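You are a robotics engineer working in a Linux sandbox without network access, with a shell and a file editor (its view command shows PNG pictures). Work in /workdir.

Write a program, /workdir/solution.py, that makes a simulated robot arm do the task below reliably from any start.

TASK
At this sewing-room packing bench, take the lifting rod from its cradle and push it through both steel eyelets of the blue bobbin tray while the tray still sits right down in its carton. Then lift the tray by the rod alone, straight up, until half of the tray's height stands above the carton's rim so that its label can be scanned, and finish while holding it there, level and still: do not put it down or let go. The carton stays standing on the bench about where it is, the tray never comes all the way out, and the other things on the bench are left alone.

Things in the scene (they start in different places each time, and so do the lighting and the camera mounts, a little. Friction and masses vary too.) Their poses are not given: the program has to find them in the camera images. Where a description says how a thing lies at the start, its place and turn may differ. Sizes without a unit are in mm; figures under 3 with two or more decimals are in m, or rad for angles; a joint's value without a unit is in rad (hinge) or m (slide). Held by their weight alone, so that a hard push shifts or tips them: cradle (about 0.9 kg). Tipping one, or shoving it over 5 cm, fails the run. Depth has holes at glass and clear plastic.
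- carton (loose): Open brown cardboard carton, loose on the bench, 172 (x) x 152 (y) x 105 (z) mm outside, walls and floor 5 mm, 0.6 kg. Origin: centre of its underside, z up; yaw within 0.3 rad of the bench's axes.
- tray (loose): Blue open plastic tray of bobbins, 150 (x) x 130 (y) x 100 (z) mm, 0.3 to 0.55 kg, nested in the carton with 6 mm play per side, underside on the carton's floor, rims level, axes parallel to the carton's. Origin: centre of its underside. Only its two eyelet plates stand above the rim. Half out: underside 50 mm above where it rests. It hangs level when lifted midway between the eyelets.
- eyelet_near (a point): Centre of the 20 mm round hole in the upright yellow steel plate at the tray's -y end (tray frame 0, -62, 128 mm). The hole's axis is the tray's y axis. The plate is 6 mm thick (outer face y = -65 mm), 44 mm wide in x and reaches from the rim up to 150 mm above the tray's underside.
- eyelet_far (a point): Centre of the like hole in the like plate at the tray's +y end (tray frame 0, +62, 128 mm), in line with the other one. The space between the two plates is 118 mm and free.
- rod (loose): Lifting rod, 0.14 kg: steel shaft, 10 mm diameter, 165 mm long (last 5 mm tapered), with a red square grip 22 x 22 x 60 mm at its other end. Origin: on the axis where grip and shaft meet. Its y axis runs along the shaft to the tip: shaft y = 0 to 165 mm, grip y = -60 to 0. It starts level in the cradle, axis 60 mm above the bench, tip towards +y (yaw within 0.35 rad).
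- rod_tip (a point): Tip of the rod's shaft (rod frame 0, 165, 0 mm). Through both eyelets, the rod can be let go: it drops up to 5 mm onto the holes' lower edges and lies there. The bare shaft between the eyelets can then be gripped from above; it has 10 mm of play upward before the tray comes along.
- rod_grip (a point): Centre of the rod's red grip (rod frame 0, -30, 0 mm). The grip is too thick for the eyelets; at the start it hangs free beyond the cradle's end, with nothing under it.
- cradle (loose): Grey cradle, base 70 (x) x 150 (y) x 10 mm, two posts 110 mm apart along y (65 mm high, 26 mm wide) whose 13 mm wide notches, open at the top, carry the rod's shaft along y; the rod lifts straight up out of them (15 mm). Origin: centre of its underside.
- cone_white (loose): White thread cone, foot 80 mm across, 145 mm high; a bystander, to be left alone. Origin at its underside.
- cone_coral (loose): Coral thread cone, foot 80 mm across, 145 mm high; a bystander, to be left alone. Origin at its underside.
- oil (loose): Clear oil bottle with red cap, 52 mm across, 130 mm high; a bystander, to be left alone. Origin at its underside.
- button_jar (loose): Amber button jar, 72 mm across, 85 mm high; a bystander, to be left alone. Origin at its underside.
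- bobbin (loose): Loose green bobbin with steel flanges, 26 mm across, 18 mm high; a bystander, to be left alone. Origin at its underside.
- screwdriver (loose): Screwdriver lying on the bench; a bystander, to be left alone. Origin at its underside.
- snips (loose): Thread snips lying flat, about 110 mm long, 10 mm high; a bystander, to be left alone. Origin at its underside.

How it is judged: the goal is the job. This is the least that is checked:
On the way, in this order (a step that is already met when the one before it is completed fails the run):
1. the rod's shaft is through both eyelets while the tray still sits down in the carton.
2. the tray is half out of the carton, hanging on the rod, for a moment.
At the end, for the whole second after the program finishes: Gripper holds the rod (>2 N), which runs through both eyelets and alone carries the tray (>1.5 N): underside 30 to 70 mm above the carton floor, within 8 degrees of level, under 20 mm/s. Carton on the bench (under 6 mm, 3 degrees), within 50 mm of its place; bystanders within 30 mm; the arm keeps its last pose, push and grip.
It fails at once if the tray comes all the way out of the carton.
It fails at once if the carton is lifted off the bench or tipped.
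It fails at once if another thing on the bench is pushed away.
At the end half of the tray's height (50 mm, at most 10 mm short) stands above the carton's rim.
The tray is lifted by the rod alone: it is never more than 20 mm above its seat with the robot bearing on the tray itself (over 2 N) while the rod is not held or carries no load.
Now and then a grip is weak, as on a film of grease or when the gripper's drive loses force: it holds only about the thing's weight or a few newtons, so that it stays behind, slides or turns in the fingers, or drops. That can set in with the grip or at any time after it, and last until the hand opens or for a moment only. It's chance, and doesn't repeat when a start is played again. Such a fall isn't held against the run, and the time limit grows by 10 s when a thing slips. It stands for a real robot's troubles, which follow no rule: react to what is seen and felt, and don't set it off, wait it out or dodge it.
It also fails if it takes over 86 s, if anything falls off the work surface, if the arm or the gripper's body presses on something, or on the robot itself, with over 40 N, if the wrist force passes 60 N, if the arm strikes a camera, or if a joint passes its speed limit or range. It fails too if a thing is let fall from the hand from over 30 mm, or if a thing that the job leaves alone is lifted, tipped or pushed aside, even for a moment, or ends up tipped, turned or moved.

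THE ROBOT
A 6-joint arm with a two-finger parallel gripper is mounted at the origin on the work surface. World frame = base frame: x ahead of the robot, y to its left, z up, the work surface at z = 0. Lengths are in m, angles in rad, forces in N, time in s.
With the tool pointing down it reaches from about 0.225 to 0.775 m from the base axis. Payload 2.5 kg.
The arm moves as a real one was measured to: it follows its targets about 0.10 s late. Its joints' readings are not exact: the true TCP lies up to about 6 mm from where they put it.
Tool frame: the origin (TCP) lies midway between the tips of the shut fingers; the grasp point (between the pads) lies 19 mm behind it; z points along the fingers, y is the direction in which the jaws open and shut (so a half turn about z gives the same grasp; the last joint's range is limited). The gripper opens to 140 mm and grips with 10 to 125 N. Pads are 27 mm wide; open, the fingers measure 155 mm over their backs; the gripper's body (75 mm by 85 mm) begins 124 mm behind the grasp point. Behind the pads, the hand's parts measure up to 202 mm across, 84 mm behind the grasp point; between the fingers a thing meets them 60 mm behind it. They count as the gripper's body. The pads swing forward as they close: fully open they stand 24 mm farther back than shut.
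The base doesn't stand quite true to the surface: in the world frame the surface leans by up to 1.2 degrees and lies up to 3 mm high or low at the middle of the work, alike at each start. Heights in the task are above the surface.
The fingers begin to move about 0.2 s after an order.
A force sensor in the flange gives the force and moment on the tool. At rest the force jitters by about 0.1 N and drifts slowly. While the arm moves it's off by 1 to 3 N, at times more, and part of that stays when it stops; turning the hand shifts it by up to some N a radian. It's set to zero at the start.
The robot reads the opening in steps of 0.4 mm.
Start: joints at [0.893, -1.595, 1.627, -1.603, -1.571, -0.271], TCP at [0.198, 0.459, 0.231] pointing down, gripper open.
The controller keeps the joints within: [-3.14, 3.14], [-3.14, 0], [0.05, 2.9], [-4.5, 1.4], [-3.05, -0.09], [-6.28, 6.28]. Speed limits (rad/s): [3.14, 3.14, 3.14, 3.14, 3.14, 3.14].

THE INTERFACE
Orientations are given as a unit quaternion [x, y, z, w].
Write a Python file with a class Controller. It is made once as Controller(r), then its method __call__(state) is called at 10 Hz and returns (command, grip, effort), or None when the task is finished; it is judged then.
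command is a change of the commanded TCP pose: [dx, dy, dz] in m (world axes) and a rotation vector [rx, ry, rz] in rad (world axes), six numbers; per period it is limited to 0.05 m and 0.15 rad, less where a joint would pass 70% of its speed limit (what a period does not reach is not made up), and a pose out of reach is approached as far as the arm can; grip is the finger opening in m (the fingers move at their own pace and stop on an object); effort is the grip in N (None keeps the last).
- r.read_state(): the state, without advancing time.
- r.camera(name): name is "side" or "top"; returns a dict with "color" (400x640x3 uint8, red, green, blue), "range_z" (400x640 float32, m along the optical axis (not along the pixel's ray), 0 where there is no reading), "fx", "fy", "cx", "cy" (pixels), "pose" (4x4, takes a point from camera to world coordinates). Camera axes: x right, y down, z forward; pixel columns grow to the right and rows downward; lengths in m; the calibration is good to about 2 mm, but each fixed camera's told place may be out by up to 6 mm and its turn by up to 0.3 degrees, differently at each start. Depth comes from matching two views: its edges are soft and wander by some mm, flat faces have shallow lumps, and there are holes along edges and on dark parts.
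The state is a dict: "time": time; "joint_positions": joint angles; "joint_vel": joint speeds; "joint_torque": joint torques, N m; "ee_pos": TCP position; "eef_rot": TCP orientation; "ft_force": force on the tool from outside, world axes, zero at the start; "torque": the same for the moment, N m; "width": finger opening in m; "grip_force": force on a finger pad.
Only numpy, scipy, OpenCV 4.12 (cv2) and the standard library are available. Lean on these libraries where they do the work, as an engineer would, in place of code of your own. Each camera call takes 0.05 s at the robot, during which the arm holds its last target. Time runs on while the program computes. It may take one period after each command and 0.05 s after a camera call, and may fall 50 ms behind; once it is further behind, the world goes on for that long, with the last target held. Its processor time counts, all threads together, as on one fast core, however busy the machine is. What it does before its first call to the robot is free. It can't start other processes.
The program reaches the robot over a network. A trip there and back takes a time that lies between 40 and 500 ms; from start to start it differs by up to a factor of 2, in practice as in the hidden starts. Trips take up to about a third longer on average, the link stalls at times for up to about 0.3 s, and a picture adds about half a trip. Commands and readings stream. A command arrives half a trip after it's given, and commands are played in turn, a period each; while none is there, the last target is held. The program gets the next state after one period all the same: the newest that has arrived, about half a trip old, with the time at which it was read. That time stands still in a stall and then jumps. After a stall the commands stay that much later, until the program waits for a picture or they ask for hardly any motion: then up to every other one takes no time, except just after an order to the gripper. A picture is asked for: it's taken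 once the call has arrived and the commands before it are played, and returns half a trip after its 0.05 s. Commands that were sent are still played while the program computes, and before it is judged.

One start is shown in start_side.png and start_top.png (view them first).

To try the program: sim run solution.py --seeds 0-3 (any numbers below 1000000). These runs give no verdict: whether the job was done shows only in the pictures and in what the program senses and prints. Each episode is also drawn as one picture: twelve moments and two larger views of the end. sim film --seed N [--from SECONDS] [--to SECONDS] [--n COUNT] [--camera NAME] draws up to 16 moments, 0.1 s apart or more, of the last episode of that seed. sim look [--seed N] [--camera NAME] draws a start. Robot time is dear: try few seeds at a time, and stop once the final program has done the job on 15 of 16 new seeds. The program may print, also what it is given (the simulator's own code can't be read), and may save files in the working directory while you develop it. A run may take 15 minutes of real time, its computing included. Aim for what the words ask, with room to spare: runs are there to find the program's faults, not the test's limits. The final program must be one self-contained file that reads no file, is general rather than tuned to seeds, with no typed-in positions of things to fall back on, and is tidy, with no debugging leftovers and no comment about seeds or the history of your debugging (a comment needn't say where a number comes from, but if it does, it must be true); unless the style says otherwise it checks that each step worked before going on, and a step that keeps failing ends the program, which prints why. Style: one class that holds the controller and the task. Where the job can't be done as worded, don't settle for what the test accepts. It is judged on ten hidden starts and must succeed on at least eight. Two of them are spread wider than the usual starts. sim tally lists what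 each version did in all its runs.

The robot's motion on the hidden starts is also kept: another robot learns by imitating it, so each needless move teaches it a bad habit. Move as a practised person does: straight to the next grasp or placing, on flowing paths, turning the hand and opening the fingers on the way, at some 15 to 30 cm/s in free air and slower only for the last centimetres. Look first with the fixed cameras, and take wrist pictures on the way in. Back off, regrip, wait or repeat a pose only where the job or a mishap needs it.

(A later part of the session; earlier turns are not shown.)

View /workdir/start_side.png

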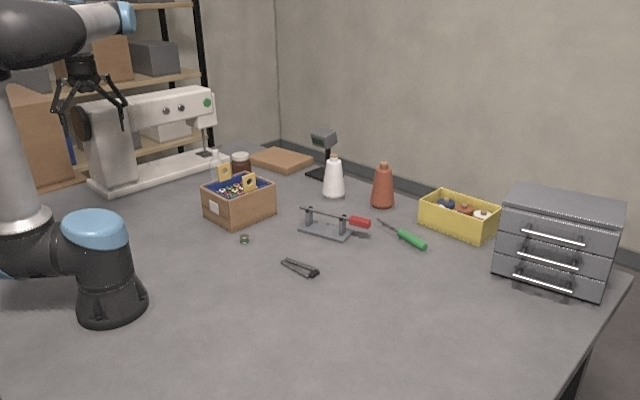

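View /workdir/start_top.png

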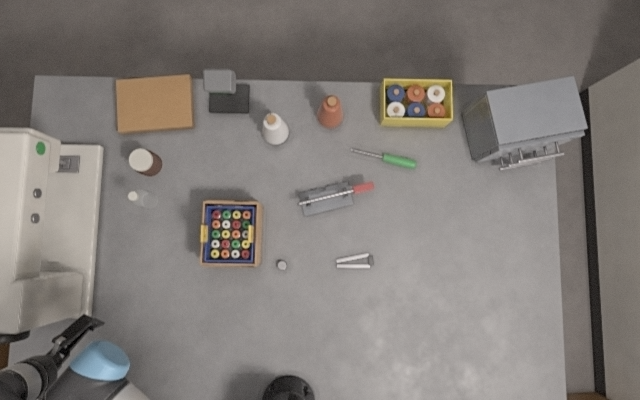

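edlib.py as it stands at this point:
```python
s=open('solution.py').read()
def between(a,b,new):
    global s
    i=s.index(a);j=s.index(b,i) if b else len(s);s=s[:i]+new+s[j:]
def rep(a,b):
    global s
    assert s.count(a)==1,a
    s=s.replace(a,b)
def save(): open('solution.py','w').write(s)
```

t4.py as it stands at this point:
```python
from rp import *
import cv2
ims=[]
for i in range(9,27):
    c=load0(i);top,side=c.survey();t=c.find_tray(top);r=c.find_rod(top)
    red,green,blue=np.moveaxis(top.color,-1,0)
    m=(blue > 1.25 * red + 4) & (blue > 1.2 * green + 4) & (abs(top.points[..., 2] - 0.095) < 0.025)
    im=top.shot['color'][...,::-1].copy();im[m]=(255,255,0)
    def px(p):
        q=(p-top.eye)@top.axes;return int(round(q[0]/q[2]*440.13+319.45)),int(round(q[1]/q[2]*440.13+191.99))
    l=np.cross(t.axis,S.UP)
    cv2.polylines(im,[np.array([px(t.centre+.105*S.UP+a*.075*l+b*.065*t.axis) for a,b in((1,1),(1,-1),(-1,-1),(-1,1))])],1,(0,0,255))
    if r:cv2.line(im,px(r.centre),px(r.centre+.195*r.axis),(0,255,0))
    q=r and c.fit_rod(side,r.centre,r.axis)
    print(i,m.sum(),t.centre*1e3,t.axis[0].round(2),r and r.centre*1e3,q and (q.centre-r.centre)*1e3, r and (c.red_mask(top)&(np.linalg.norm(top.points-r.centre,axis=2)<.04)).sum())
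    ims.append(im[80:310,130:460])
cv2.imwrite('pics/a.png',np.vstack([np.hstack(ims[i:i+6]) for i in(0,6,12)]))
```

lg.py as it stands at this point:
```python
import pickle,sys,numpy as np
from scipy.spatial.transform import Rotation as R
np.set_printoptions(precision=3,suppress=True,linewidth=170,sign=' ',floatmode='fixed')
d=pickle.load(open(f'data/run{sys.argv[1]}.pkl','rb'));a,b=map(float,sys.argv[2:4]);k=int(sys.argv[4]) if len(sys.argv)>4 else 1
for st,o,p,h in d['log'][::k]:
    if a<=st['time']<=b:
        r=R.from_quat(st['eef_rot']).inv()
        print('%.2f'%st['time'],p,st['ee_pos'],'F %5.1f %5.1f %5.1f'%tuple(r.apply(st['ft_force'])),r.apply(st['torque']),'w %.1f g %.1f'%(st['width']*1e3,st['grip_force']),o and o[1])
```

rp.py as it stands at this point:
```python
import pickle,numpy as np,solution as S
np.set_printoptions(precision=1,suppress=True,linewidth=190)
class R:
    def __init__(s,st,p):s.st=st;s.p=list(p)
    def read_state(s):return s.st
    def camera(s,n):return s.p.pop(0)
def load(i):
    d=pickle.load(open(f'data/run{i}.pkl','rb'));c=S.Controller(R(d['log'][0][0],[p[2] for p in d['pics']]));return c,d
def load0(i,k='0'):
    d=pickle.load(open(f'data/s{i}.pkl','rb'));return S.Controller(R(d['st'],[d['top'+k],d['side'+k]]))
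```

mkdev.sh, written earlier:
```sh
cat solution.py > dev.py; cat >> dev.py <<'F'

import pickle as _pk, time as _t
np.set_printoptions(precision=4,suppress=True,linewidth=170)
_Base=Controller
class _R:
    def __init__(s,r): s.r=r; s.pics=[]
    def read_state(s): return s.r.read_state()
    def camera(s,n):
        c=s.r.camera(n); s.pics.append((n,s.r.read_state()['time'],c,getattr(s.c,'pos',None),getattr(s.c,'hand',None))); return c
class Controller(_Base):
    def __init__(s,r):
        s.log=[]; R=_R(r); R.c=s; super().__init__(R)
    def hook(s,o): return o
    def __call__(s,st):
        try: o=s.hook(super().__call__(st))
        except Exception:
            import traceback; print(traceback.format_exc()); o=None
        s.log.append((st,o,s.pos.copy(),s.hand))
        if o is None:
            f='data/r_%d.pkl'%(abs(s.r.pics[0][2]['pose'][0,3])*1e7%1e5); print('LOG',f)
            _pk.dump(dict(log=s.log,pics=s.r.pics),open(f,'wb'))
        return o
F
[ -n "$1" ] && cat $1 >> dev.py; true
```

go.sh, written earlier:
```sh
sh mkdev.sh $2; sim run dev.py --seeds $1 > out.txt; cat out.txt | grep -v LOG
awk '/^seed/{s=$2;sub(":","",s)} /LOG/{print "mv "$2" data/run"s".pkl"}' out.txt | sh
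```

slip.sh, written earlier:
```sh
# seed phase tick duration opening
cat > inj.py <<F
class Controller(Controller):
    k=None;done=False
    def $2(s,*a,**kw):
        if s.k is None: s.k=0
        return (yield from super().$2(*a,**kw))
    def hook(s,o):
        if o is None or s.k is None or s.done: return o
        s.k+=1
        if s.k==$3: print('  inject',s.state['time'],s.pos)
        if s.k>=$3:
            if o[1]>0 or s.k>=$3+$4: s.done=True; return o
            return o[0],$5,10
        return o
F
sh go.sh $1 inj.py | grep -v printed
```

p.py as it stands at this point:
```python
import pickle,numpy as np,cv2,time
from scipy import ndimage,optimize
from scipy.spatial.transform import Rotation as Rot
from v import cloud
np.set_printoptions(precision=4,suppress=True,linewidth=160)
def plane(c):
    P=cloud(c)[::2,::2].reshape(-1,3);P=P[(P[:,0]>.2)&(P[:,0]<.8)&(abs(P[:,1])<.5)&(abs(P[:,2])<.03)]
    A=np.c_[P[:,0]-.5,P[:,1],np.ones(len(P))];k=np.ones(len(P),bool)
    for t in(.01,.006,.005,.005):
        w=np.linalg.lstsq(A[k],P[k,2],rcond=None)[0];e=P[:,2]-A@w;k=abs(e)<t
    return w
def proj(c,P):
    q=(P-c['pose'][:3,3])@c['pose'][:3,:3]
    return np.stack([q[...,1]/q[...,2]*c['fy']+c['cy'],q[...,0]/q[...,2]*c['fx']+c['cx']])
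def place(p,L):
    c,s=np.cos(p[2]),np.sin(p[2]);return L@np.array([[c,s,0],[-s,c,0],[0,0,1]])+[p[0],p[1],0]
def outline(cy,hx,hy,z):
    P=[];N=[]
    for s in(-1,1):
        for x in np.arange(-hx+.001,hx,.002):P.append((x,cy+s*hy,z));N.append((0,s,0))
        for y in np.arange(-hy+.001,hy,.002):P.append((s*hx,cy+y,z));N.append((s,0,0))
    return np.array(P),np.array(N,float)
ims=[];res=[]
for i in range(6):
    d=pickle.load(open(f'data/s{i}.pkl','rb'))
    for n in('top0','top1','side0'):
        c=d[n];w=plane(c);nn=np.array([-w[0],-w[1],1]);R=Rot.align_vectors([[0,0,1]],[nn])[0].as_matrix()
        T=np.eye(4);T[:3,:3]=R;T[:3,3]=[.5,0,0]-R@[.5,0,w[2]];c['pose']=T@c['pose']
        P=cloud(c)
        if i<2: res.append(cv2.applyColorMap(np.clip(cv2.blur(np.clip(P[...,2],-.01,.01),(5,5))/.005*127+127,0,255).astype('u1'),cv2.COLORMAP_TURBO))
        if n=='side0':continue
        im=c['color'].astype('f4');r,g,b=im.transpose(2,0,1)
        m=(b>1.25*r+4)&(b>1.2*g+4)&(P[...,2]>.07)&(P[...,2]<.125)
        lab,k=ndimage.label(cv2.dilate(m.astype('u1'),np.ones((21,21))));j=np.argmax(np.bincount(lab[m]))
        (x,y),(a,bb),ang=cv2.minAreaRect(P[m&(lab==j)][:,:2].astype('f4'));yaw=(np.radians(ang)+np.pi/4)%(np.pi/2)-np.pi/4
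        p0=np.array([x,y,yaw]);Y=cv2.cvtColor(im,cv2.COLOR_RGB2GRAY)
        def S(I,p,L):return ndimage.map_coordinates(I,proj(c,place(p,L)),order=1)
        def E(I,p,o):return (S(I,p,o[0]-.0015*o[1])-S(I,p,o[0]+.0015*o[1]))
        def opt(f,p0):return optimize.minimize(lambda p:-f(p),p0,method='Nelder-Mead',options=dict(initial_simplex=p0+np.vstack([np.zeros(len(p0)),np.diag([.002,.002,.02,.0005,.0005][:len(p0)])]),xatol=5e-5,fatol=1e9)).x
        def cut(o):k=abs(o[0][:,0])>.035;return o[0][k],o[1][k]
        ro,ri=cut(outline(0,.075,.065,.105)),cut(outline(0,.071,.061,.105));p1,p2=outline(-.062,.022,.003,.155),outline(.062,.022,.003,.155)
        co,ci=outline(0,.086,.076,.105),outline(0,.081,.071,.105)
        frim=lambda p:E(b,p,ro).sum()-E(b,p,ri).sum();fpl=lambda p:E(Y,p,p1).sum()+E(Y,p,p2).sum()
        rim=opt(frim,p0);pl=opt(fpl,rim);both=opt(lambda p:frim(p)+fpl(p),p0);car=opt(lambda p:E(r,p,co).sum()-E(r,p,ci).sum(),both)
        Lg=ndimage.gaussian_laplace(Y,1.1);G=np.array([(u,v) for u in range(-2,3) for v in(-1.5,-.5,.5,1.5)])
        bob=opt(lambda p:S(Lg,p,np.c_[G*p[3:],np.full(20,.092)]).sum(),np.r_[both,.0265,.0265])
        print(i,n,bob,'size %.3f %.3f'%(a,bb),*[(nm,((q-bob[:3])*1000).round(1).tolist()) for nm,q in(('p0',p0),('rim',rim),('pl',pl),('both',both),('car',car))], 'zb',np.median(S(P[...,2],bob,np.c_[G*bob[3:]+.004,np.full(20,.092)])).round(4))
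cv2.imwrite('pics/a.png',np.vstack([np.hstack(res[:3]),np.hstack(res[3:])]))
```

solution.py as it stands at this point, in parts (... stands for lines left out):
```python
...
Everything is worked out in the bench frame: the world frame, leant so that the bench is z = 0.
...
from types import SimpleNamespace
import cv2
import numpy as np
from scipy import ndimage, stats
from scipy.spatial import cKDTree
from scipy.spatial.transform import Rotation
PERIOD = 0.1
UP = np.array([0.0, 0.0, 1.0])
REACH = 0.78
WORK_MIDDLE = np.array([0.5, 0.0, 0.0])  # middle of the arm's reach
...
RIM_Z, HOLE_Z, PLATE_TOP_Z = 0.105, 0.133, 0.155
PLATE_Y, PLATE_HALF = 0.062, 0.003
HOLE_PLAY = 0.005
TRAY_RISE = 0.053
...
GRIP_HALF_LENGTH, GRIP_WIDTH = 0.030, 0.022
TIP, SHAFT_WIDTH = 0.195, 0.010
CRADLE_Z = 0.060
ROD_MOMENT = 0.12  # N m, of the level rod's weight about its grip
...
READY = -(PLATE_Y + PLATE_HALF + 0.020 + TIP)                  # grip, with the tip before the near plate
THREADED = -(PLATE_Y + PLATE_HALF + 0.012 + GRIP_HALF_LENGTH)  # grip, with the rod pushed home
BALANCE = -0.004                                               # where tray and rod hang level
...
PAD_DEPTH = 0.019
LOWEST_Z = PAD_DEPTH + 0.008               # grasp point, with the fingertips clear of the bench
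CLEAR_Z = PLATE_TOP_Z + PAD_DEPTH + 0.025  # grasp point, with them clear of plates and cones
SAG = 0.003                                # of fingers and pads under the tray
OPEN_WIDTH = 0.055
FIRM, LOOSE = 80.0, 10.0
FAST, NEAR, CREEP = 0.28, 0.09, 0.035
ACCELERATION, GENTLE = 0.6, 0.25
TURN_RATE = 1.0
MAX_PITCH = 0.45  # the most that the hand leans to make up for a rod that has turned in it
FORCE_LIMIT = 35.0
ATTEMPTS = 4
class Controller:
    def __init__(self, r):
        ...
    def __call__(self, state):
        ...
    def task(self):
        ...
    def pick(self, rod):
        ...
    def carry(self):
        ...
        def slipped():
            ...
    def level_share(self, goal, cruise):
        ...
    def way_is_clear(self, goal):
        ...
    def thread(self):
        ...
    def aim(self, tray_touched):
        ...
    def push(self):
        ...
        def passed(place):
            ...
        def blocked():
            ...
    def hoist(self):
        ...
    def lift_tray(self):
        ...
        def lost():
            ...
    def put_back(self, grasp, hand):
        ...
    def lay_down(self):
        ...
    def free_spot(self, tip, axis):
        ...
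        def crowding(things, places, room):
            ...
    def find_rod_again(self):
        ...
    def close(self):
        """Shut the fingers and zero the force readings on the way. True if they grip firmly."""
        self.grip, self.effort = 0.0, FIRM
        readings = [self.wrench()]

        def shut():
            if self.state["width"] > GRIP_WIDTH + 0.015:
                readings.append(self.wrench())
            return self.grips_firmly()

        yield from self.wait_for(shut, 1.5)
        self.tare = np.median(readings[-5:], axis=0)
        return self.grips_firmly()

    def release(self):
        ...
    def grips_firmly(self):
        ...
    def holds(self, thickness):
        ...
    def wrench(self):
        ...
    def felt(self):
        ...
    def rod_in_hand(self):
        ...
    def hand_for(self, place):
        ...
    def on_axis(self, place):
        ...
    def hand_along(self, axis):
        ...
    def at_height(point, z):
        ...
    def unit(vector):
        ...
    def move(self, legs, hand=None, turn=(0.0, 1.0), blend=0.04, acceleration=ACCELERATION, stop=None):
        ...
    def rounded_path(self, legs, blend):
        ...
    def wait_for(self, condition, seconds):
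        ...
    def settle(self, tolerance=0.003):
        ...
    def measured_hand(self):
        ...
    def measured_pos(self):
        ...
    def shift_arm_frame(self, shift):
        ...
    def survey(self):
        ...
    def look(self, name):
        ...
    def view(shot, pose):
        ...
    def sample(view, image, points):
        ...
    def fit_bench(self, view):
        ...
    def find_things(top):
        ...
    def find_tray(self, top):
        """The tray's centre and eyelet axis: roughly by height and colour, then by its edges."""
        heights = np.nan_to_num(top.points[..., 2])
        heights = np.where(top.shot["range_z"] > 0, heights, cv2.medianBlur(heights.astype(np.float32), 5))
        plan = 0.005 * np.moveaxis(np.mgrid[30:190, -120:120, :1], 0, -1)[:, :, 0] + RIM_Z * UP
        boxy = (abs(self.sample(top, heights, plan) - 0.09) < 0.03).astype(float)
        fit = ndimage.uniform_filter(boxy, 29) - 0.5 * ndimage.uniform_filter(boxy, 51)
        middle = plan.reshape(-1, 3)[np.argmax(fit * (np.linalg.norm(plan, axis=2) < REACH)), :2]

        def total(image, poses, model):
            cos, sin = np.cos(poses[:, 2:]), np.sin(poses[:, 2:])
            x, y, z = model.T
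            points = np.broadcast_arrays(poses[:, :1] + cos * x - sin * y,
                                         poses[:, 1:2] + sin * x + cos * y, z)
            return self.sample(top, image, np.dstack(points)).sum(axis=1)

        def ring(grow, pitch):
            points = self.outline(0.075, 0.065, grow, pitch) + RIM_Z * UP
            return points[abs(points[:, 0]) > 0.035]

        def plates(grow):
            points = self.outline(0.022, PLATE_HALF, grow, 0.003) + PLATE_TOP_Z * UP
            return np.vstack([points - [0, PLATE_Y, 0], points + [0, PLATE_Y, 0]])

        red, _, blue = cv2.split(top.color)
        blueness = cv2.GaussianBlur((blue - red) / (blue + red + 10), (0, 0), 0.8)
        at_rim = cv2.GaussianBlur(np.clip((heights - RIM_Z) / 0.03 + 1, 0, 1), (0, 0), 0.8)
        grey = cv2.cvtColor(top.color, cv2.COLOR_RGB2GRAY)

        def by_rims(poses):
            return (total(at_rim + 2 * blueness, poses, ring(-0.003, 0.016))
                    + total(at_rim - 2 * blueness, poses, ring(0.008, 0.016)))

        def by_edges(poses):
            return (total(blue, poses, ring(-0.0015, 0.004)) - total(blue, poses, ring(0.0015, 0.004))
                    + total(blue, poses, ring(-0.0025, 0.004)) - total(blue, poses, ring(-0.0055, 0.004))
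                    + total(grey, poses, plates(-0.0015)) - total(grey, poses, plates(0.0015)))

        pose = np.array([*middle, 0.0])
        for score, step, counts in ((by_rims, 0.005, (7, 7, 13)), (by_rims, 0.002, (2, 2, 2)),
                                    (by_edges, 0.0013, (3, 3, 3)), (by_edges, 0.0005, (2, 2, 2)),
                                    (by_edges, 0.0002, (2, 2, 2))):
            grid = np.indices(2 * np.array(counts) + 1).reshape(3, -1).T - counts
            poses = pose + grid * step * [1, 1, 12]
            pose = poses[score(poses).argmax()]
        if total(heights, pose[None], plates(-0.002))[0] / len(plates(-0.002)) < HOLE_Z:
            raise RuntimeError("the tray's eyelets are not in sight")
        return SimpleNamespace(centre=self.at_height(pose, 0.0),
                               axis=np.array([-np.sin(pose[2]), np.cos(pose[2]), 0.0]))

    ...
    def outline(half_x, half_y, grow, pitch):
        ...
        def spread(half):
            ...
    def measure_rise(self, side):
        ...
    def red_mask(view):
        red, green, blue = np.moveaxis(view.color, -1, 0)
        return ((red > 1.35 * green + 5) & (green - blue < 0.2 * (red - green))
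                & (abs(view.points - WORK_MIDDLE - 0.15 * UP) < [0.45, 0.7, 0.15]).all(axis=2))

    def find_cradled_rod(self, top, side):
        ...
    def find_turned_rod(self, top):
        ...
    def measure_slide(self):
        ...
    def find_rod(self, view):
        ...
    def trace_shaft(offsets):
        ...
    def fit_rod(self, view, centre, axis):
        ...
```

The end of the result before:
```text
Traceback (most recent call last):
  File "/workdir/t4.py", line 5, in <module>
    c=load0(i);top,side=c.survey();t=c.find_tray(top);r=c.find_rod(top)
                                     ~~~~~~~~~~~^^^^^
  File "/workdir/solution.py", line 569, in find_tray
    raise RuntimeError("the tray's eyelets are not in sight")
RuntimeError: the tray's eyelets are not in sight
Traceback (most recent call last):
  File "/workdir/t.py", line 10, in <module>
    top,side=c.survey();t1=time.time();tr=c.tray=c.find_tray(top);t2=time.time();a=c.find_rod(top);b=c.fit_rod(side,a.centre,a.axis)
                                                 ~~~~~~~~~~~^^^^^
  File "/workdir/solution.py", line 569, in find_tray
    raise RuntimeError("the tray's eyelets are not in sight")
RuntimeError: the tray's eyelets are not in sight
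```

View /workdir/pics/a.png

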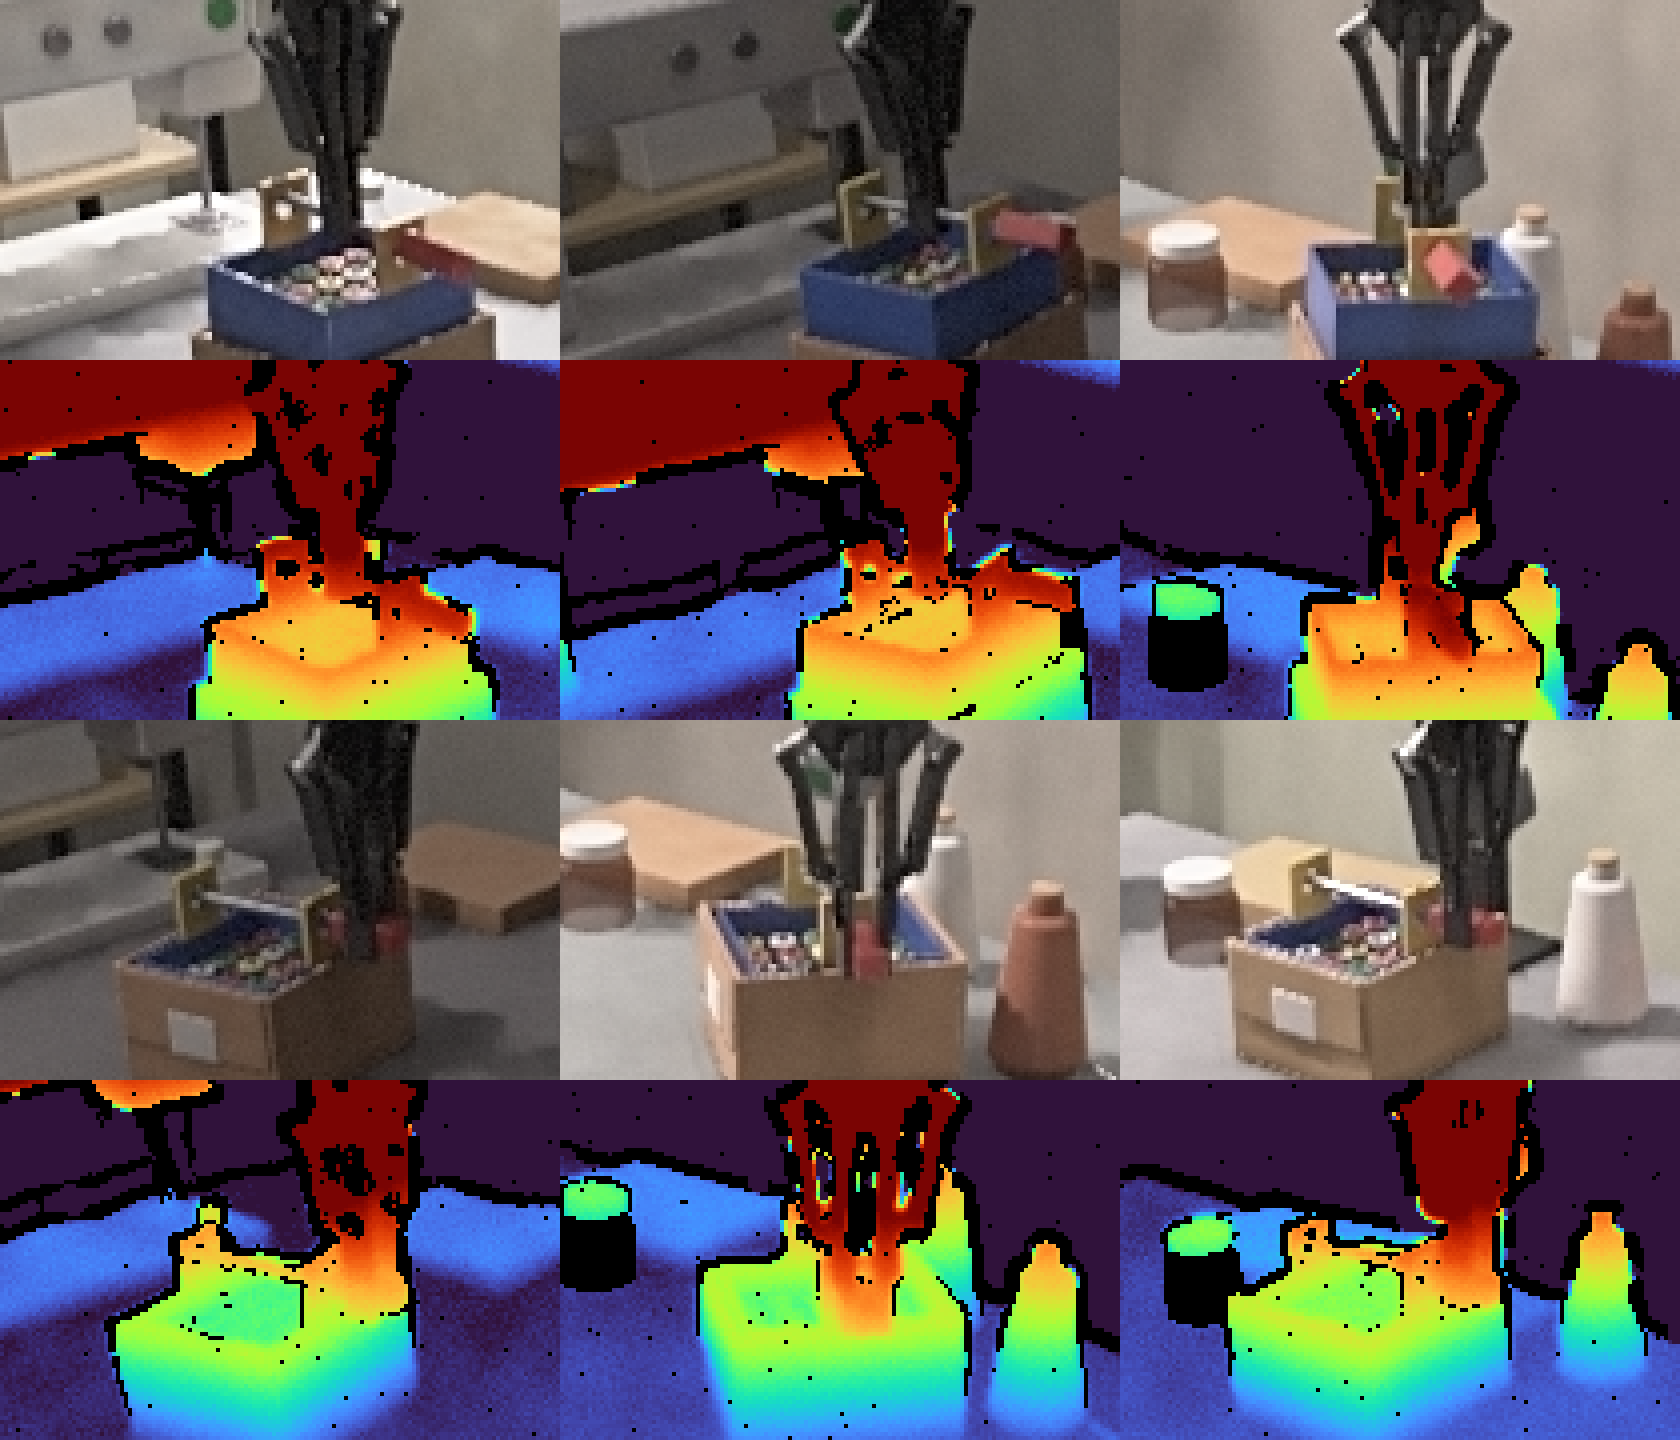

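```bash
cd /workdir; python3 - <<'E'
from edlib import *
between('''        heights = np.nan_to_num''','''        plan =''','''        heights = np.nan_to_num(top.points[..., 2])
        peaks = cv2.dilate(heights, np.ones((3, 3)))
        heights = np.where(heights == 0, peaks, heights)
''')
rep("if total(heights, pose[None], plates(-0.002))[0] / len(plates(-0.002)) < HOLE_Z:","if total(1.0 * (peaks > RIM_Z + 0.02), pose[None], plates(-0.002))[0] < 0.6 * len(plates(-0.002)):")
save()
E
cat >> t4.py <<'E'
# cross-check against the bobbin grid
from scipy import ndimage,optimize
for i in list(range(6))+list(range(9,27)):
    c=load0(i);top,side=c.survey();t=c.find_tray(top);Lg=ndimage.gaussian_laplace(top.color.mean(2),1.1)
    G=np.array([(u*.0273,v*.028) for u in range(-2,3) for v in(-1.5,-.5,.5,1.5)]);l=np.cross(t.axis,S.UP)
    f=lambda p:-c.sample(top,Lg,t.centre+.087*S.UP+(G[:,:1]+p[0]/1e3-G[:,1:]*p[2]/1e2)*l+(G[:,1:]+p[1]/1e3+G[:,:1]*p[2]/1e2)*t.axis).sum()
    r=c.find_rod(top);k=np.linalg.norm(top.points-r.centre-.011*S.UP,axis=2)<.01
    print(i,optimize.minimize(f,[0,0,0],method='Nelder-Mead',options=dict(initial_simplex=np.vstack([[0,0,0],np.eye(3)]))).x,np.median(top.color[k],0))
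E
python3 t4.py
```

```text
9 228 [661.  157.2   0. ] -0.39 [ 381.9 -257.6   62. ] [-6.5  1.2 -1.7] 173
10 266 [666.7  89.2   0. ] 0.09 [ 522.5 -290.9   60.1] [-0.7  6.1  0.3] 157
11 497 [420.  216.1   0. ] 0.01 [ 507.7 -355.5   60.4] [ 4.  -2.1  0.1] 152
12 427 [481.4 281.6   0. ] -0.28 [ 582.1 -219.4   60.9] [-4.   9.1 -1.3] 155
13 104 [558.9 115.1   0. ] 0.22 [ 564.5 -401.5   61.4] [-0.4 -1.2 -2.5] 164
14 378 [479.   55.2   0. ] 0.12 [ 600.4 -346.9   62. ] [-4.  -2.  -2.1] 170
15 257 [593.9 123.3   0. ] 0.13 [ 553.8 -173.5   61.4] [-8.2 -3.5 -2.5] 125
16 411 [576.  181.3   0. ] -0.2 [ 533.  -334.6   61.1] [-0.9  0.4 -0.4] 156
17 192 [666.2  63.2   0. ] 0.12 [ 542.  -465.9   61. ] [-1.4 -1.7 -1.1] 168
18 408 [524.5 118.5   0. ] 0.44 [ 680.7 -225.    59.1] [-6.2 -0.4  1.3] 159
19 190 [549.8 178.8   0. ] 0.24 [ 418.9 -381.4   61.4] [-9.4 -7.7 -0.3] 124
20 373 [440.7  58.7   0. ] 0.15 [ 551.5 -435.4   60.6] [-3.4  5.6 -0. ] 142
21 25 [638.8  45.3   0. ] 0.37 [ 452.  -401.3   60.6] [-8.2 -5.3 -2.4] 158
22 353 [549.8 185.4   0. ] -0.5 [ 431.4 -289.7   61.1] [-1.7 -5.8 -2.4] 181
23 455 [554.8 260.3   0. ] 0.16 [ 488.3 -388.3   61.1] [-0.4  5.4 -2. ] 159
24 191 [454.  177.8   0. ] -0.33 [ 595.5 -354.9   60.4] [-4.4 -7.5 -0.2] 176
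25 57 [531.5  13.7   0. ] 0.07 [ 456.1 -440.2   61.5] [-0.3  0.  -1.3] 142
26 226 [576.8 207.4   0. ] -0.33 [ 466.9 -343.6   60.9] [-0.5  2.7 -0.9] 146
0 [ 0.4 -0.4  0.2] [193.5  98.   95. ]
1 [ 0.2 -0.5  0.7] [213. 104. 101.]
2 [-0.  -0.8  0.1] [166.5  76.   75. ]
3 [-0.8 -0.3  0.4] [184.5  86.   83. ]
4 [ 0.6 -0.9 -0.6] [211.5 104.  100.5]
5 [-0.6 -0.   0.2] [187.  84.  82.]
9 [-0.   0.   0.3] [175.5  88.   84.5]
10 [ 0.2 -0.5  1.1] [170.  94.  92.]
11 [ 0.9 -0.1  0.6] [195.  97.  92.]
12 [-0.3 -0.3  0. ] [190.  97.  94.]
13 [-0.3 -0.4  0.2] [175.  86.  84.]
14 [-0.4 -0.1  0.2] [197.  99.  96.]
15 [-0.3 -0.3 -0.4] [215. 126. 120.]
16 [ 0.  -0.6  0.1] [212. 115. 111.]
17 [-0.2 -0.3  0.3] [186.  89.  88.]
18 [ 0.6 -0.5  0.5] [200.  104.  100.5]
19 [-0.6 -0.2 -0.2] [204.  132.5 129.5]
20 [0.1 0.2 0.5] [181.5 102.5 102. ]
21 [-0.3 -0.2 -0.6] [169.  81.  79.]
22 [-0.7  0.2 -0.4] [204.  93.  92.]
23 [ 0.3 -0.3  0.2] [186.  93.  91.]
24 [-0.4 -0.4 -0.1] [180.  76.  75.]
25 [-0.8  0.1  0.7] [218. 111. 109.]
26 [ 0.9 -0.5 -0.3] [218. 112. 109.]
```

```bash
cd /workdir; python3 - <<'E'
from edlib import *
rep("(red > 1.35 * green + 5) & (green - blue < 0.2 * (red - green))","(red > 1.25 * green + 5) & (green - blue < 0.22 * (red - green))")
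rep('''            return self.grips_firmly()

        yield from self.wait_for(shut''','''            return self.grips_firmly() or self.state["width"] < 0.001

        yield from self.wait_for(shut''')
save()
s=open('mkdev.sh').read()
i=s.index("        if o is None:\n");j=s.index("        return o\nF")
s=s[:i]+"""        if len(s.log)==1:
            f='data/r_%d.pkl'%(abs(s.r.pics[0][2]['pose'][0,3])*1e7%1e5); print('LOG',f); s.f=open(f,'wb')
        _pk.dump((s.log[-1],s.r.pics),s.f); s.f.flush(); s.r.pics=[]
"""+s[j:]
open('mkdev.sh','w').write(s)
open('conv.py','w').write("""import pickle,sys,os
f=open(sys.argv[1],'rb');d=dict(log=[],pics=[])
while 1:
    try:a,b=pickle.load(f)
    except Exception:break
    d['log'].append(a);d['pics']+=b
pickle.dump(d,open(sys.argv[2],'wb'));os.remove(sys.argv[1])
""")
E
sed -i 's/print "mv "/print "python3 conv.py "/' go.sh
sh slip.sh 13 carry 12 3 0.04; sh slip.sh 9 carry 5 999 0.0218; sh slip.sh 10 carry 8 999 0.0218; sh slip.sh 15 push 2 999 0.0218; sh slip.sh 21 carry 14 1 0.0218
cat > mis.py <<'E'
class Controller(Controller):
    n=0
    def push(s):
        if not s.n: s.shift_arm_frame(.011*np.cross(s.tray.axis,UP))
        s.n=1
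        print('  tray',s.tray.centre,s.tray.axis)
        return (yield from super().push())
E
sh go.sh 17 mis.py
```

```text
seed 13: ran (26.91 s, 0.33 s of it while the program computed)
  peaks (forces smoothed over 0.04 s; joint_speed as a share of its limit): {'wrist_N': 6.29, 'joint_speed': 0.32}
      clear True [0.5589 0.1151] 0.22 [ 0.5645 -0.4015  0.06  ]
      inject 7.0667 [ 0.537  -0.3026  0.133 ]
    The grip has weakened on the way; looking at the rod.
    The rod has swung down or fallen.
      t=10.6 fit [[0.6, 1.7], [0.6, -0.3], [0.7, -2.2]]
      clear True [0.5587 0.1151] 0.22 [ 0.4424 -0.2368  0.0274]
      t=15.5 fit [[2.2, -4.5], [3.5, -6.1], [4.6, -7.6]]
    The rod has turned in the fingers by 3 degrees.
      t=16.3 fit [[3.1, -0.2], [4.3, 0.8], [5.5, 1.8]]
    Holding the tray 54 mm up, tilted 0.6 degrees, with 6.4 N in the hand.
seed 13 drawn, picture: /workdir/pics/film_41_13.png
1 run
seed 9: stopped at 18.57 s: the force at the wrist passed 60 N (18.57 s, 0.59 s of it while the program computed)
  peaks (forces smoothed over 0.04 s; joint_speed as a share of its limit): {'wrist_N': 60.15, 'joint_speed': 0.3}
      clear False [0.661  0.1572] -0.39 [ 0.3824 -0.2572  0.06  ]
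      inject 5.8583 [ 0.3824 -0.2572  0.0979]
    The grip has weakened on the way; looking at the rod.
      t=6.7 fit [[-0.8, -10.6], [-1.8, -9.3], [-2.8, -8.1]]
    The rod has turned in the fingers by 37 degrees.
      t=11.8 fit [[0.6, 2.2], [0.3, -0.2], [0.0, -2.4]]
      clear False [0.6611 0.1573] -0.39 [ 0.4138 -0.3576  0.0271]
seed 9 drawn, picture: /workdir/pics/film_42_9.png
1 run
seed 10: ran (27.16 s, 0.71 s of it while the program computed)
  peaks (forces smoothed over 0.04 s; joint_speed as a share of its limit): {'wrist_N': 5.64, 'joint_speed': 0.29}
      clear True [0.6667 0.0892] 0.09 [ 0.5223 -0.2918  0.06  ]
      inject 6.375 [ 0.5322 -0.2834  0.1269]
    The grip has weakened on the way; looking at the rod.
      t=7.2 fit [[0.9, -2.2], [-0.6, -1.0], [-1.9, 0.2]]
    The rod has turned in the fingers by 43 degrees.
      t=11.8 fit [[-0.1, 1.9], [0.3, -1.2], [0.6, -4.0]]
      clear True [0.6667 0.0891] 0.09 [ 0.6161 -0.286   0.0273]
      t=17.4 fit [[2.1, -3.3], [3.7, -4.7], [5.1, -6.0]]
    Holding the tray 54 mm up, tilted 0.7 degrees, with 6.2 N in the hand.
seed 10 drawn, picture: /workdir/pics/film_43_10.png
1 run
seed 15: ran (28.07 s, 0.41 s of it while the program computed)
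  peaks (forces smoothed over 0.04 s; joint_speed as a share of its limit): {'wrist_N': 5.44, 'joint_speed': 0.43}
      clear True [0.5939 0.1233] 0.13 [ 0.5543 -0.1741  0.06  ]
      t=6.6 fit [[1.0, -3.4], [1.0, -2.8], [1.1, -2.2]]
      inject 7.1 [ 0.5579 -0.1501  0.1335]
    The rod did not go through; drawing it back.
      t=8.2 fit [[-1.1, -1.3], [-0.8, 2.8], [-0.4, 6.6]]
    The rod has turned in the fingers by 43 degrees.
      t=13.1 fit [[0.7, 1.3], [-0.0, -1.6], [-0.7, -4.2]]
      clear True [0.5939 0.1233] 0.13 [ 0.609  -0.2669  0.0272]
      t=18.2 fit [[-1.1, -6.6], [-0.1, -9.2], [0.8, -11.7]]
    The rod has turned in the fingers by 4 degrees.
      t=18.8 fit [[-0.2, 0.2], [0.8, 3.1], [1.7, 5.9]]
    Holding the tray 52 mm up, tilted 0.3 degrees, with 5.5 N in the hand.
seed 15 drawn, picture: /workdir/pics/film_44_15.png
1 run
seed 21: ran (18.96 s, 0.23 s of it while the program computed)
  peaks (forces smoothed over 0.04 s; joint_speed as a share of its limit): {'wrist_N': 5.61, 'joint_speed': 0.33}
      clear True [0.6388 0.0453] 0.37 [ 0.452  -0.4016  0.06  ]
      inject 7.1583 [ 0.5159 -0.256   0.133 ]
      t=8.0 fit [[4.8, -6.8], [7.4, -12.4], [9.8, -17.6]]
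    The rod has turned in the fingers by 5 degrees.
      t=8.9 fit [[4.4, 1.1], [5.3, 1.5], [6.1, 1.8]]
    Holding the tray 49 mm up, tilted -0.8 degrees, with 5.7 N in the hand.
seed 21 drawn, picture: /workdir/pics/film_45_21.png
1 run
seed 17: ran (25.22 s, 0.47 s of it while the program computed)
  peaks (forces smoothed over 0.04 s; joint_speed as a share of its limit): {'wrist_N': 5.36, 'joint_speed': 0.3}
  printed:
      clear True [0.6662 0.0632] 0.12 [ 0.542  -0.4658  0.06  ]
      t=8.3 fit [[-0.1, -2.5], [1.3, -3.0], [2.7, -3.4]]
      tray [0.6662 0.0632 0.    ] [0.1197 0.9928 0.    ]
    The rod did not go through; drawing it back.
      t=10.6 fit [[-12.3, -2.1], [-10.9, -1.6], [-9.7, -1.2]]
      tray [0.6676 0.0716 0.    ] [0.1292 0.9916 0.    ]
    The tray does not hang properly on the rod; gripping again.
    The tray does not hang properly on the rod; gripping again.
    Holding the tray 51 mm up, tilted 0.0 degrees, with 5.7 N in the hand.
seed 17 drawn, picture: /workdir/pics/film_46_17.png
1 run
```

View /workdir/pics/film_42_9.png

```bash
cd /workdir; python3 lg.py 17 17 22.5 2 | cut -c1-110;  python3 lg.py 9 17.5 19; cat > t5.py <<'E'
from rp import *
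for i in list(range(6))+list(range(9,27)):
    c=load0(i);top,side=c.survey();t=c.find_tray(top);T=c.find_things(top)
    P=(T-t.centre)@np.c_[np.cross(t.axis,S.UP),t.axis,S.UP];P=P[(P[:,2]>.1)&(P[:,1]<-.095)&(P[:,1]>-.36)]
    P=P[np.argsort(abs(P[:,0]))]
    print(i,'r %.3f'%np.linalg.norm(t.centre-.28*t.axis),P[:1]*1e3)
    if i==9: print(np.median(P[(P[:,2]>.135)&(abs(P[:,0])<.07)],0)*1e3)
E
python3 t5.py
```

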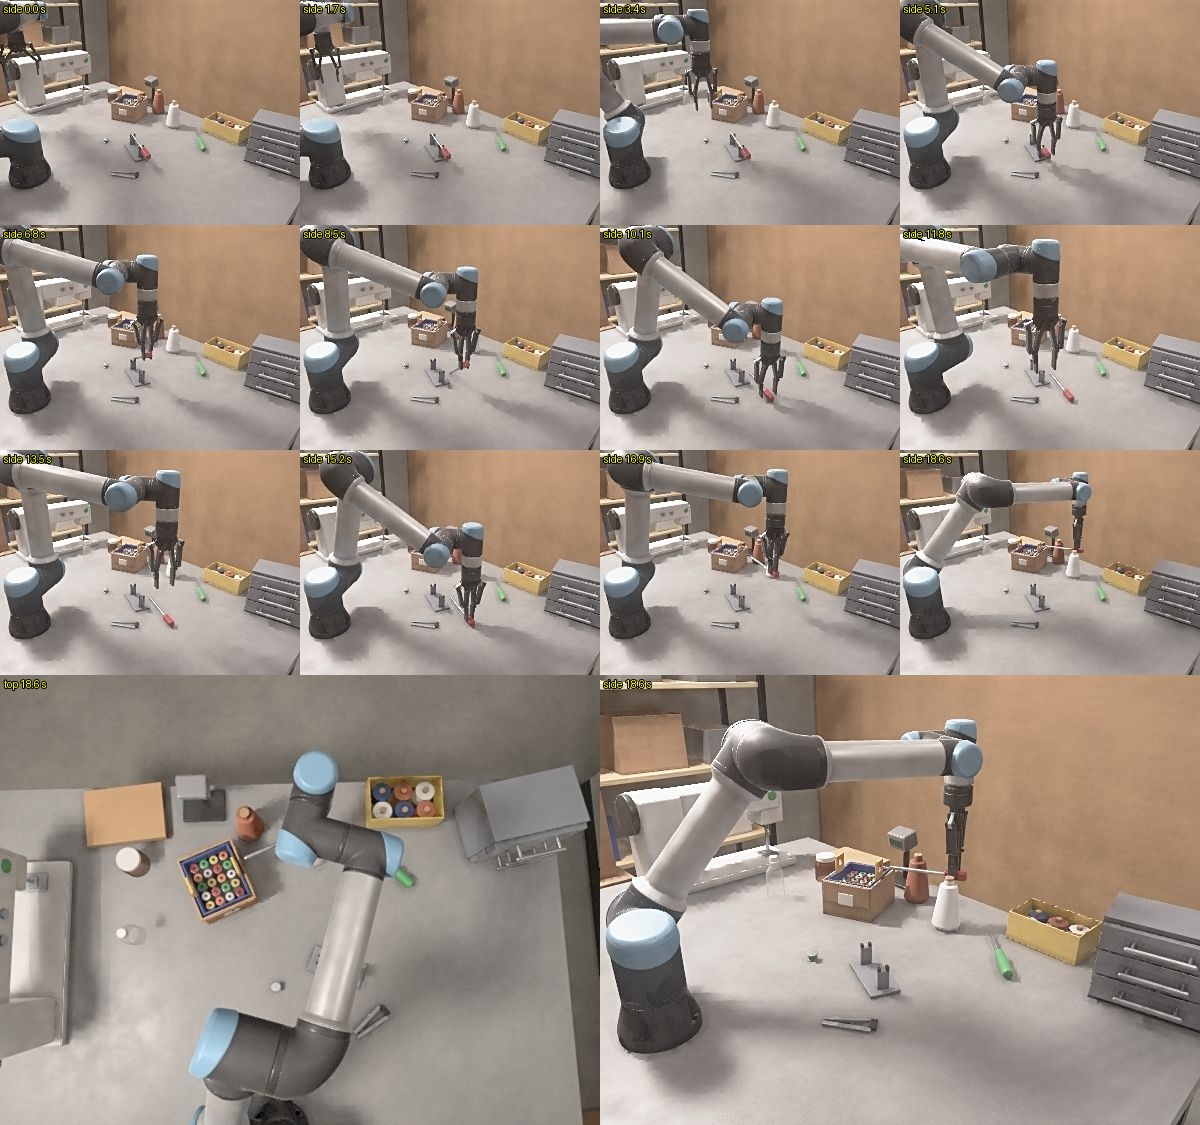

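```text
17.08 [ 0.667  0.068  0.128] [ 0.666  0.070  0.105] F  -0.1  -0.4  -0.8 [-0.046  0.051  0.012] w 34.8 g 0.0 0.
17.28 [ 0.667  0.068  0.129] [ 0.666  0.070  0.105] F  -0.3   1.3  -1.8 [-0.685 -0.120 -0.100] w 5.3 g 79.3 0.
17.48 [ 0.667  0.068  0.139] [ 0.666  0.070  0.105] F  -0.2   0.3  -0.5 [-0.391  0.026 -0.011] w 8.7 g 16.5 0.
17.68 [ 0.667  0.068  0.147] [ 0.666  0.070  0.107] F   0.2  -0.3   0.5 [-0.330  0.032 -0.033] w 9.4 g 5.4 0.0
17.88 [ 0.667  0.068  0.141] [ 0.666  0.070  0.117] F  -0.4  -0.3   4.4 [-0.279  0.215 -0.033] w 4.9 g 78.8 0.
18.08 [ 0.667  0.068  0.140] [ 0.666  0.070  0.123] F  -0.0  -0.3   4.7 [-0.011  0.110  0.009] w 4.9 g 77.9 0.
18.27 [ 0.667  0.068  0.140] [ 0.665  0.070  0.118] F  -0.4  -0.7   4.0 [ 0.070  0.034  0.027] w 4.9 g 78.0 0.
18.48 [ 0.667  0.068  0.140] [ 0.666  0.070  0.117] F  -0.4  -0.7   1.2 [-0.044  0.103  0.015] w 4.9 g 78.1 0.
18.68 [ 0.667  0.068  0.137] [ 0.666  0.070  0.117] F   0.1  -0.9  -0.9 [-0.036  0.052  0.022] w 50.3 g 0.0 0.
18.88 [ 0.667  0.068  0.128] [ 0.666  0.070  0.117] F  -0.2  -0.7  -0.7 [-0.048  0.036  0.009] w 54.8 g 0.0 0.
19.07 [ 0.667  0.068  0.128] [ 0.666  0.070  0.114] F  -0.4  -0.7  -0.7 [-0.052  0.051  0.022] w 54.8 g 0.0 0.
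19.28 [ 0.667  0.068  0.128] [ 0.666  0.070  0.106] F  -0.0  -1.0  -0.4 [-0.058  0.041  0.010] w 54.8 g 0.0 0.
19.48 [ 0.667  0.068  0.128] [ 0.666  0.070  0.105] F  -0.2  -0.7  -0.2 [-0.053  0.048  0.028] w 34.8 g 0.0 0.
19.68 [ 0.667  0.068  0.129] [ 0.666  0.070  0.105] F  -0.2  -0.5  -2.7 [-0.121  0.061  0.011] w 4.9 g 79.3 0.
19.88 [ 0.667  0.068  0.139] [ 0.666  0.070  0.105] F  -0.2  -0.8   0.9 [-0.065  0.047  0.017] w 8.3 g 25.0 0.
20.08 [ 0.667  0.068  0.147] [ 0.666  0.070  0.107] F  -0.4  -1.2   0.9 [-0.099  0.063  0.022] w 9.4 g 4.9 0.0
20.28 [ 0.667  0.068  0.141] [ 0.666  0.070  0.117] F   0.3   0.1   0.9 [-0.012  0.092  0.024] w 4.9 g 78.0 0.
20.48 [ 0.667  0.068  0.140] [ 0.666  0.070  0.123] F  -0.3  -0.6   4.7 [-0.001  0.111  0.008] w 4.9 g 77.7 0.
20.68 [ 0.667  0.068  0.140] [ 0.665  0.070  0.118] F   0.0  -0.6   1.3 [-0.047  0.074  0.010] w 4.9 g 77.9 0.
20.88 [ 0.667  0.068  0.140] [ 0.666  0.070  0.117] F   0.0  -0.6   0.7 [-0.058  0.076 -0.003] w 4.9 g 77.9 0.
21.08 [ 0.667  0.068  0.137] [ 0.666  0.070  0.117] F   0.1  -0.7  -0.5 [-0.040  0.048 -0.007] w 50.3 g 0.0 0.
21.28 [ 0.667  0.068  0.128] [ 0.666  0.070  0.117] F   0.1  -0.5  -0.5 [-0.039  0.043  0.010] w 54.8 g 0.0 0.
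21.48 [ 0.667  0.068  0.128] [ 0.666  0.070  0.114] F  -0.1  -0.7  -0.8 [-0.041  0.063  0.023] w 54.8 g 0.0 0.
21.68 [ 0.667  0.068  0.128] [ 0.666  0.070  0.106] F  -0.3  -0.6   0.1 [-0.062  0.054  0.013] w 54.8 g 0.0 0.
21.88 [ 0.667  0.068  0.128] [ 0.666  0.070  0.105] F  -0.2  -0.7  -0.6 [-0.051  0.039  0.004] w 36.7 g 0.0 0.
22.08 [ 0.667  0.068  0.129] [ 0.666  0.070  0.105] F  -0.4  -0.6  -2.6 [-0.112  0.054  0.029] w 4.9 g 79.3 0.
22.28 [ 0.667  0.068  0.139] [ 0.666  0.070  0.105] F  -0.2  -0.5  -2.8 [-0.107  0.052  0.027] w 4.9 g 79.3 0.
22.48 [ 0.667  0.068  0.157] [ 0.666  0.070  0.107] F  -0.6  -0.5   1.1 [-0.026  0.082  0.016] w 4.9 g 79.1 0.
17.50 [ 0.718 -0.138  0.199] [ 0.618 -0.204  0.179] F   0.7  -0.3   2.0 [-0.020 -0.039  0.006] w 17.4 g 78.9 0.0
17.61 [ 0.739 -0.123  0.197] [ 0.642 -0.186  0.178] F   1.1  -0.2   1.8 [-0.024 -0.043  0.026] w 17.4 g 78.9 0.0
17.70 [ 0.756 -0.111  0.192] [ 0.663 -0.172  0.178] F   0.7  -0.1   2.0 [-0.020 -0.063  0.020] w 17.4 g 78.9 0.0
17.81 [ 0.767 -0.103  0.184] [ 0.687 -0.154  0.178] F   2.1  -0.8   2.1 [-0.029 -0.045  0.015] w 17.4 g 78.9 0.0
17.91 [ 0.770 -0.101  0.172] [ 0.709 -0.138  0.177] F   2.6  -0.3   1.7 [-0.050 -0.049  0.032] w 17.4 g 78.9 0.0
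18.00 [ 0.770 -0.101  0.158] [ 0.729 -0.124  0.176] F   1.7   1.8   1.7 [-0.155 -0.032  0.018] w 17.4 g 78.9 0.0
18.10 [ 0.770 -0.101  0.150] [ 0.748 -0.110  0.172] F   2.6   0.7   1.5 [-0.241 -0.020  0.048] w 17.4 g 78.9 0.0
18.20 [ 0.770 -0.101  0.147] [ 0.760 -0.101  0.164] F   3.1   1.6   1.2 [-0.309 -0.012  0.031] w 17.4 g 78.9 0.0
18.31 [ 0.770 -0.101  0.147] [ 0.767 -0.097  0.154] F   3.5   1.2   0.6 [-0.168 -0.031  0.034] w 17.4 g 78.9 0.0
18.41 [ 0.770 -0.101  0.147] [ 0.768 -0.096  0.141] F   2.2   0.4   1.8 [-0.051 -0.076  0.034] w 17.4 g 78.9 0.0
0 r 0.567 [[ 403.9 -359.4  172.1]]
1 r 0.555 [[ 232.9 -284.8  110.5]]
2 r 0.591 [[ 176.5 -280.5  100.1]]
3 r 0.520 [[ 238.8 -166.5  104.4]]
4 r 0.460 [[-404.9 -301.   112.4]]
5 r 0.699 [[ 108.6 -275.8  101.2]]
9 r 0.776 [[  -0.1 -288.6  104.2]]
[ -22.3 -273.1  144.6]
10 r 0.669 [[ 124.8 -173.1  109.7]]
11 r 0.421 [[-361.7 -230.1  122.4]]
12 r 0.559 [[ 224.5 -282.2  105.6]]
13 r 0.521 [[ 214.5 -134.2  101.9]]
14 r 0.498 [[-409.8  -99.9  176.8]]
15 r 0.578 [[ 225.4 -175.3  102.8]]
16 r 0.638 [[ 116.1 -341.7  107.2]]
17 r 0.668 [[  80.2 -154.2  101.6]]
18 r 0.424 [[-358.5 -343.9  176.3]]
19 r 0.491 [[ 251.4 -211.5  104.5]]
20 r 0.454 [[ 352.9 -116.9  102.1]]
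21 r 0.576 []
22 r 0.691 [[   9.2 -359.5  108.2]]
23 r 0.509 [[ 254.2 -190.4  102. ]]
24 r 0.553 [[ 228.5 -194.8  100.8]]
25 r 0.577 [[246.  -95.3 104.6]]
26 r 0.670 [[  98.  -207.8  100.8]]
```

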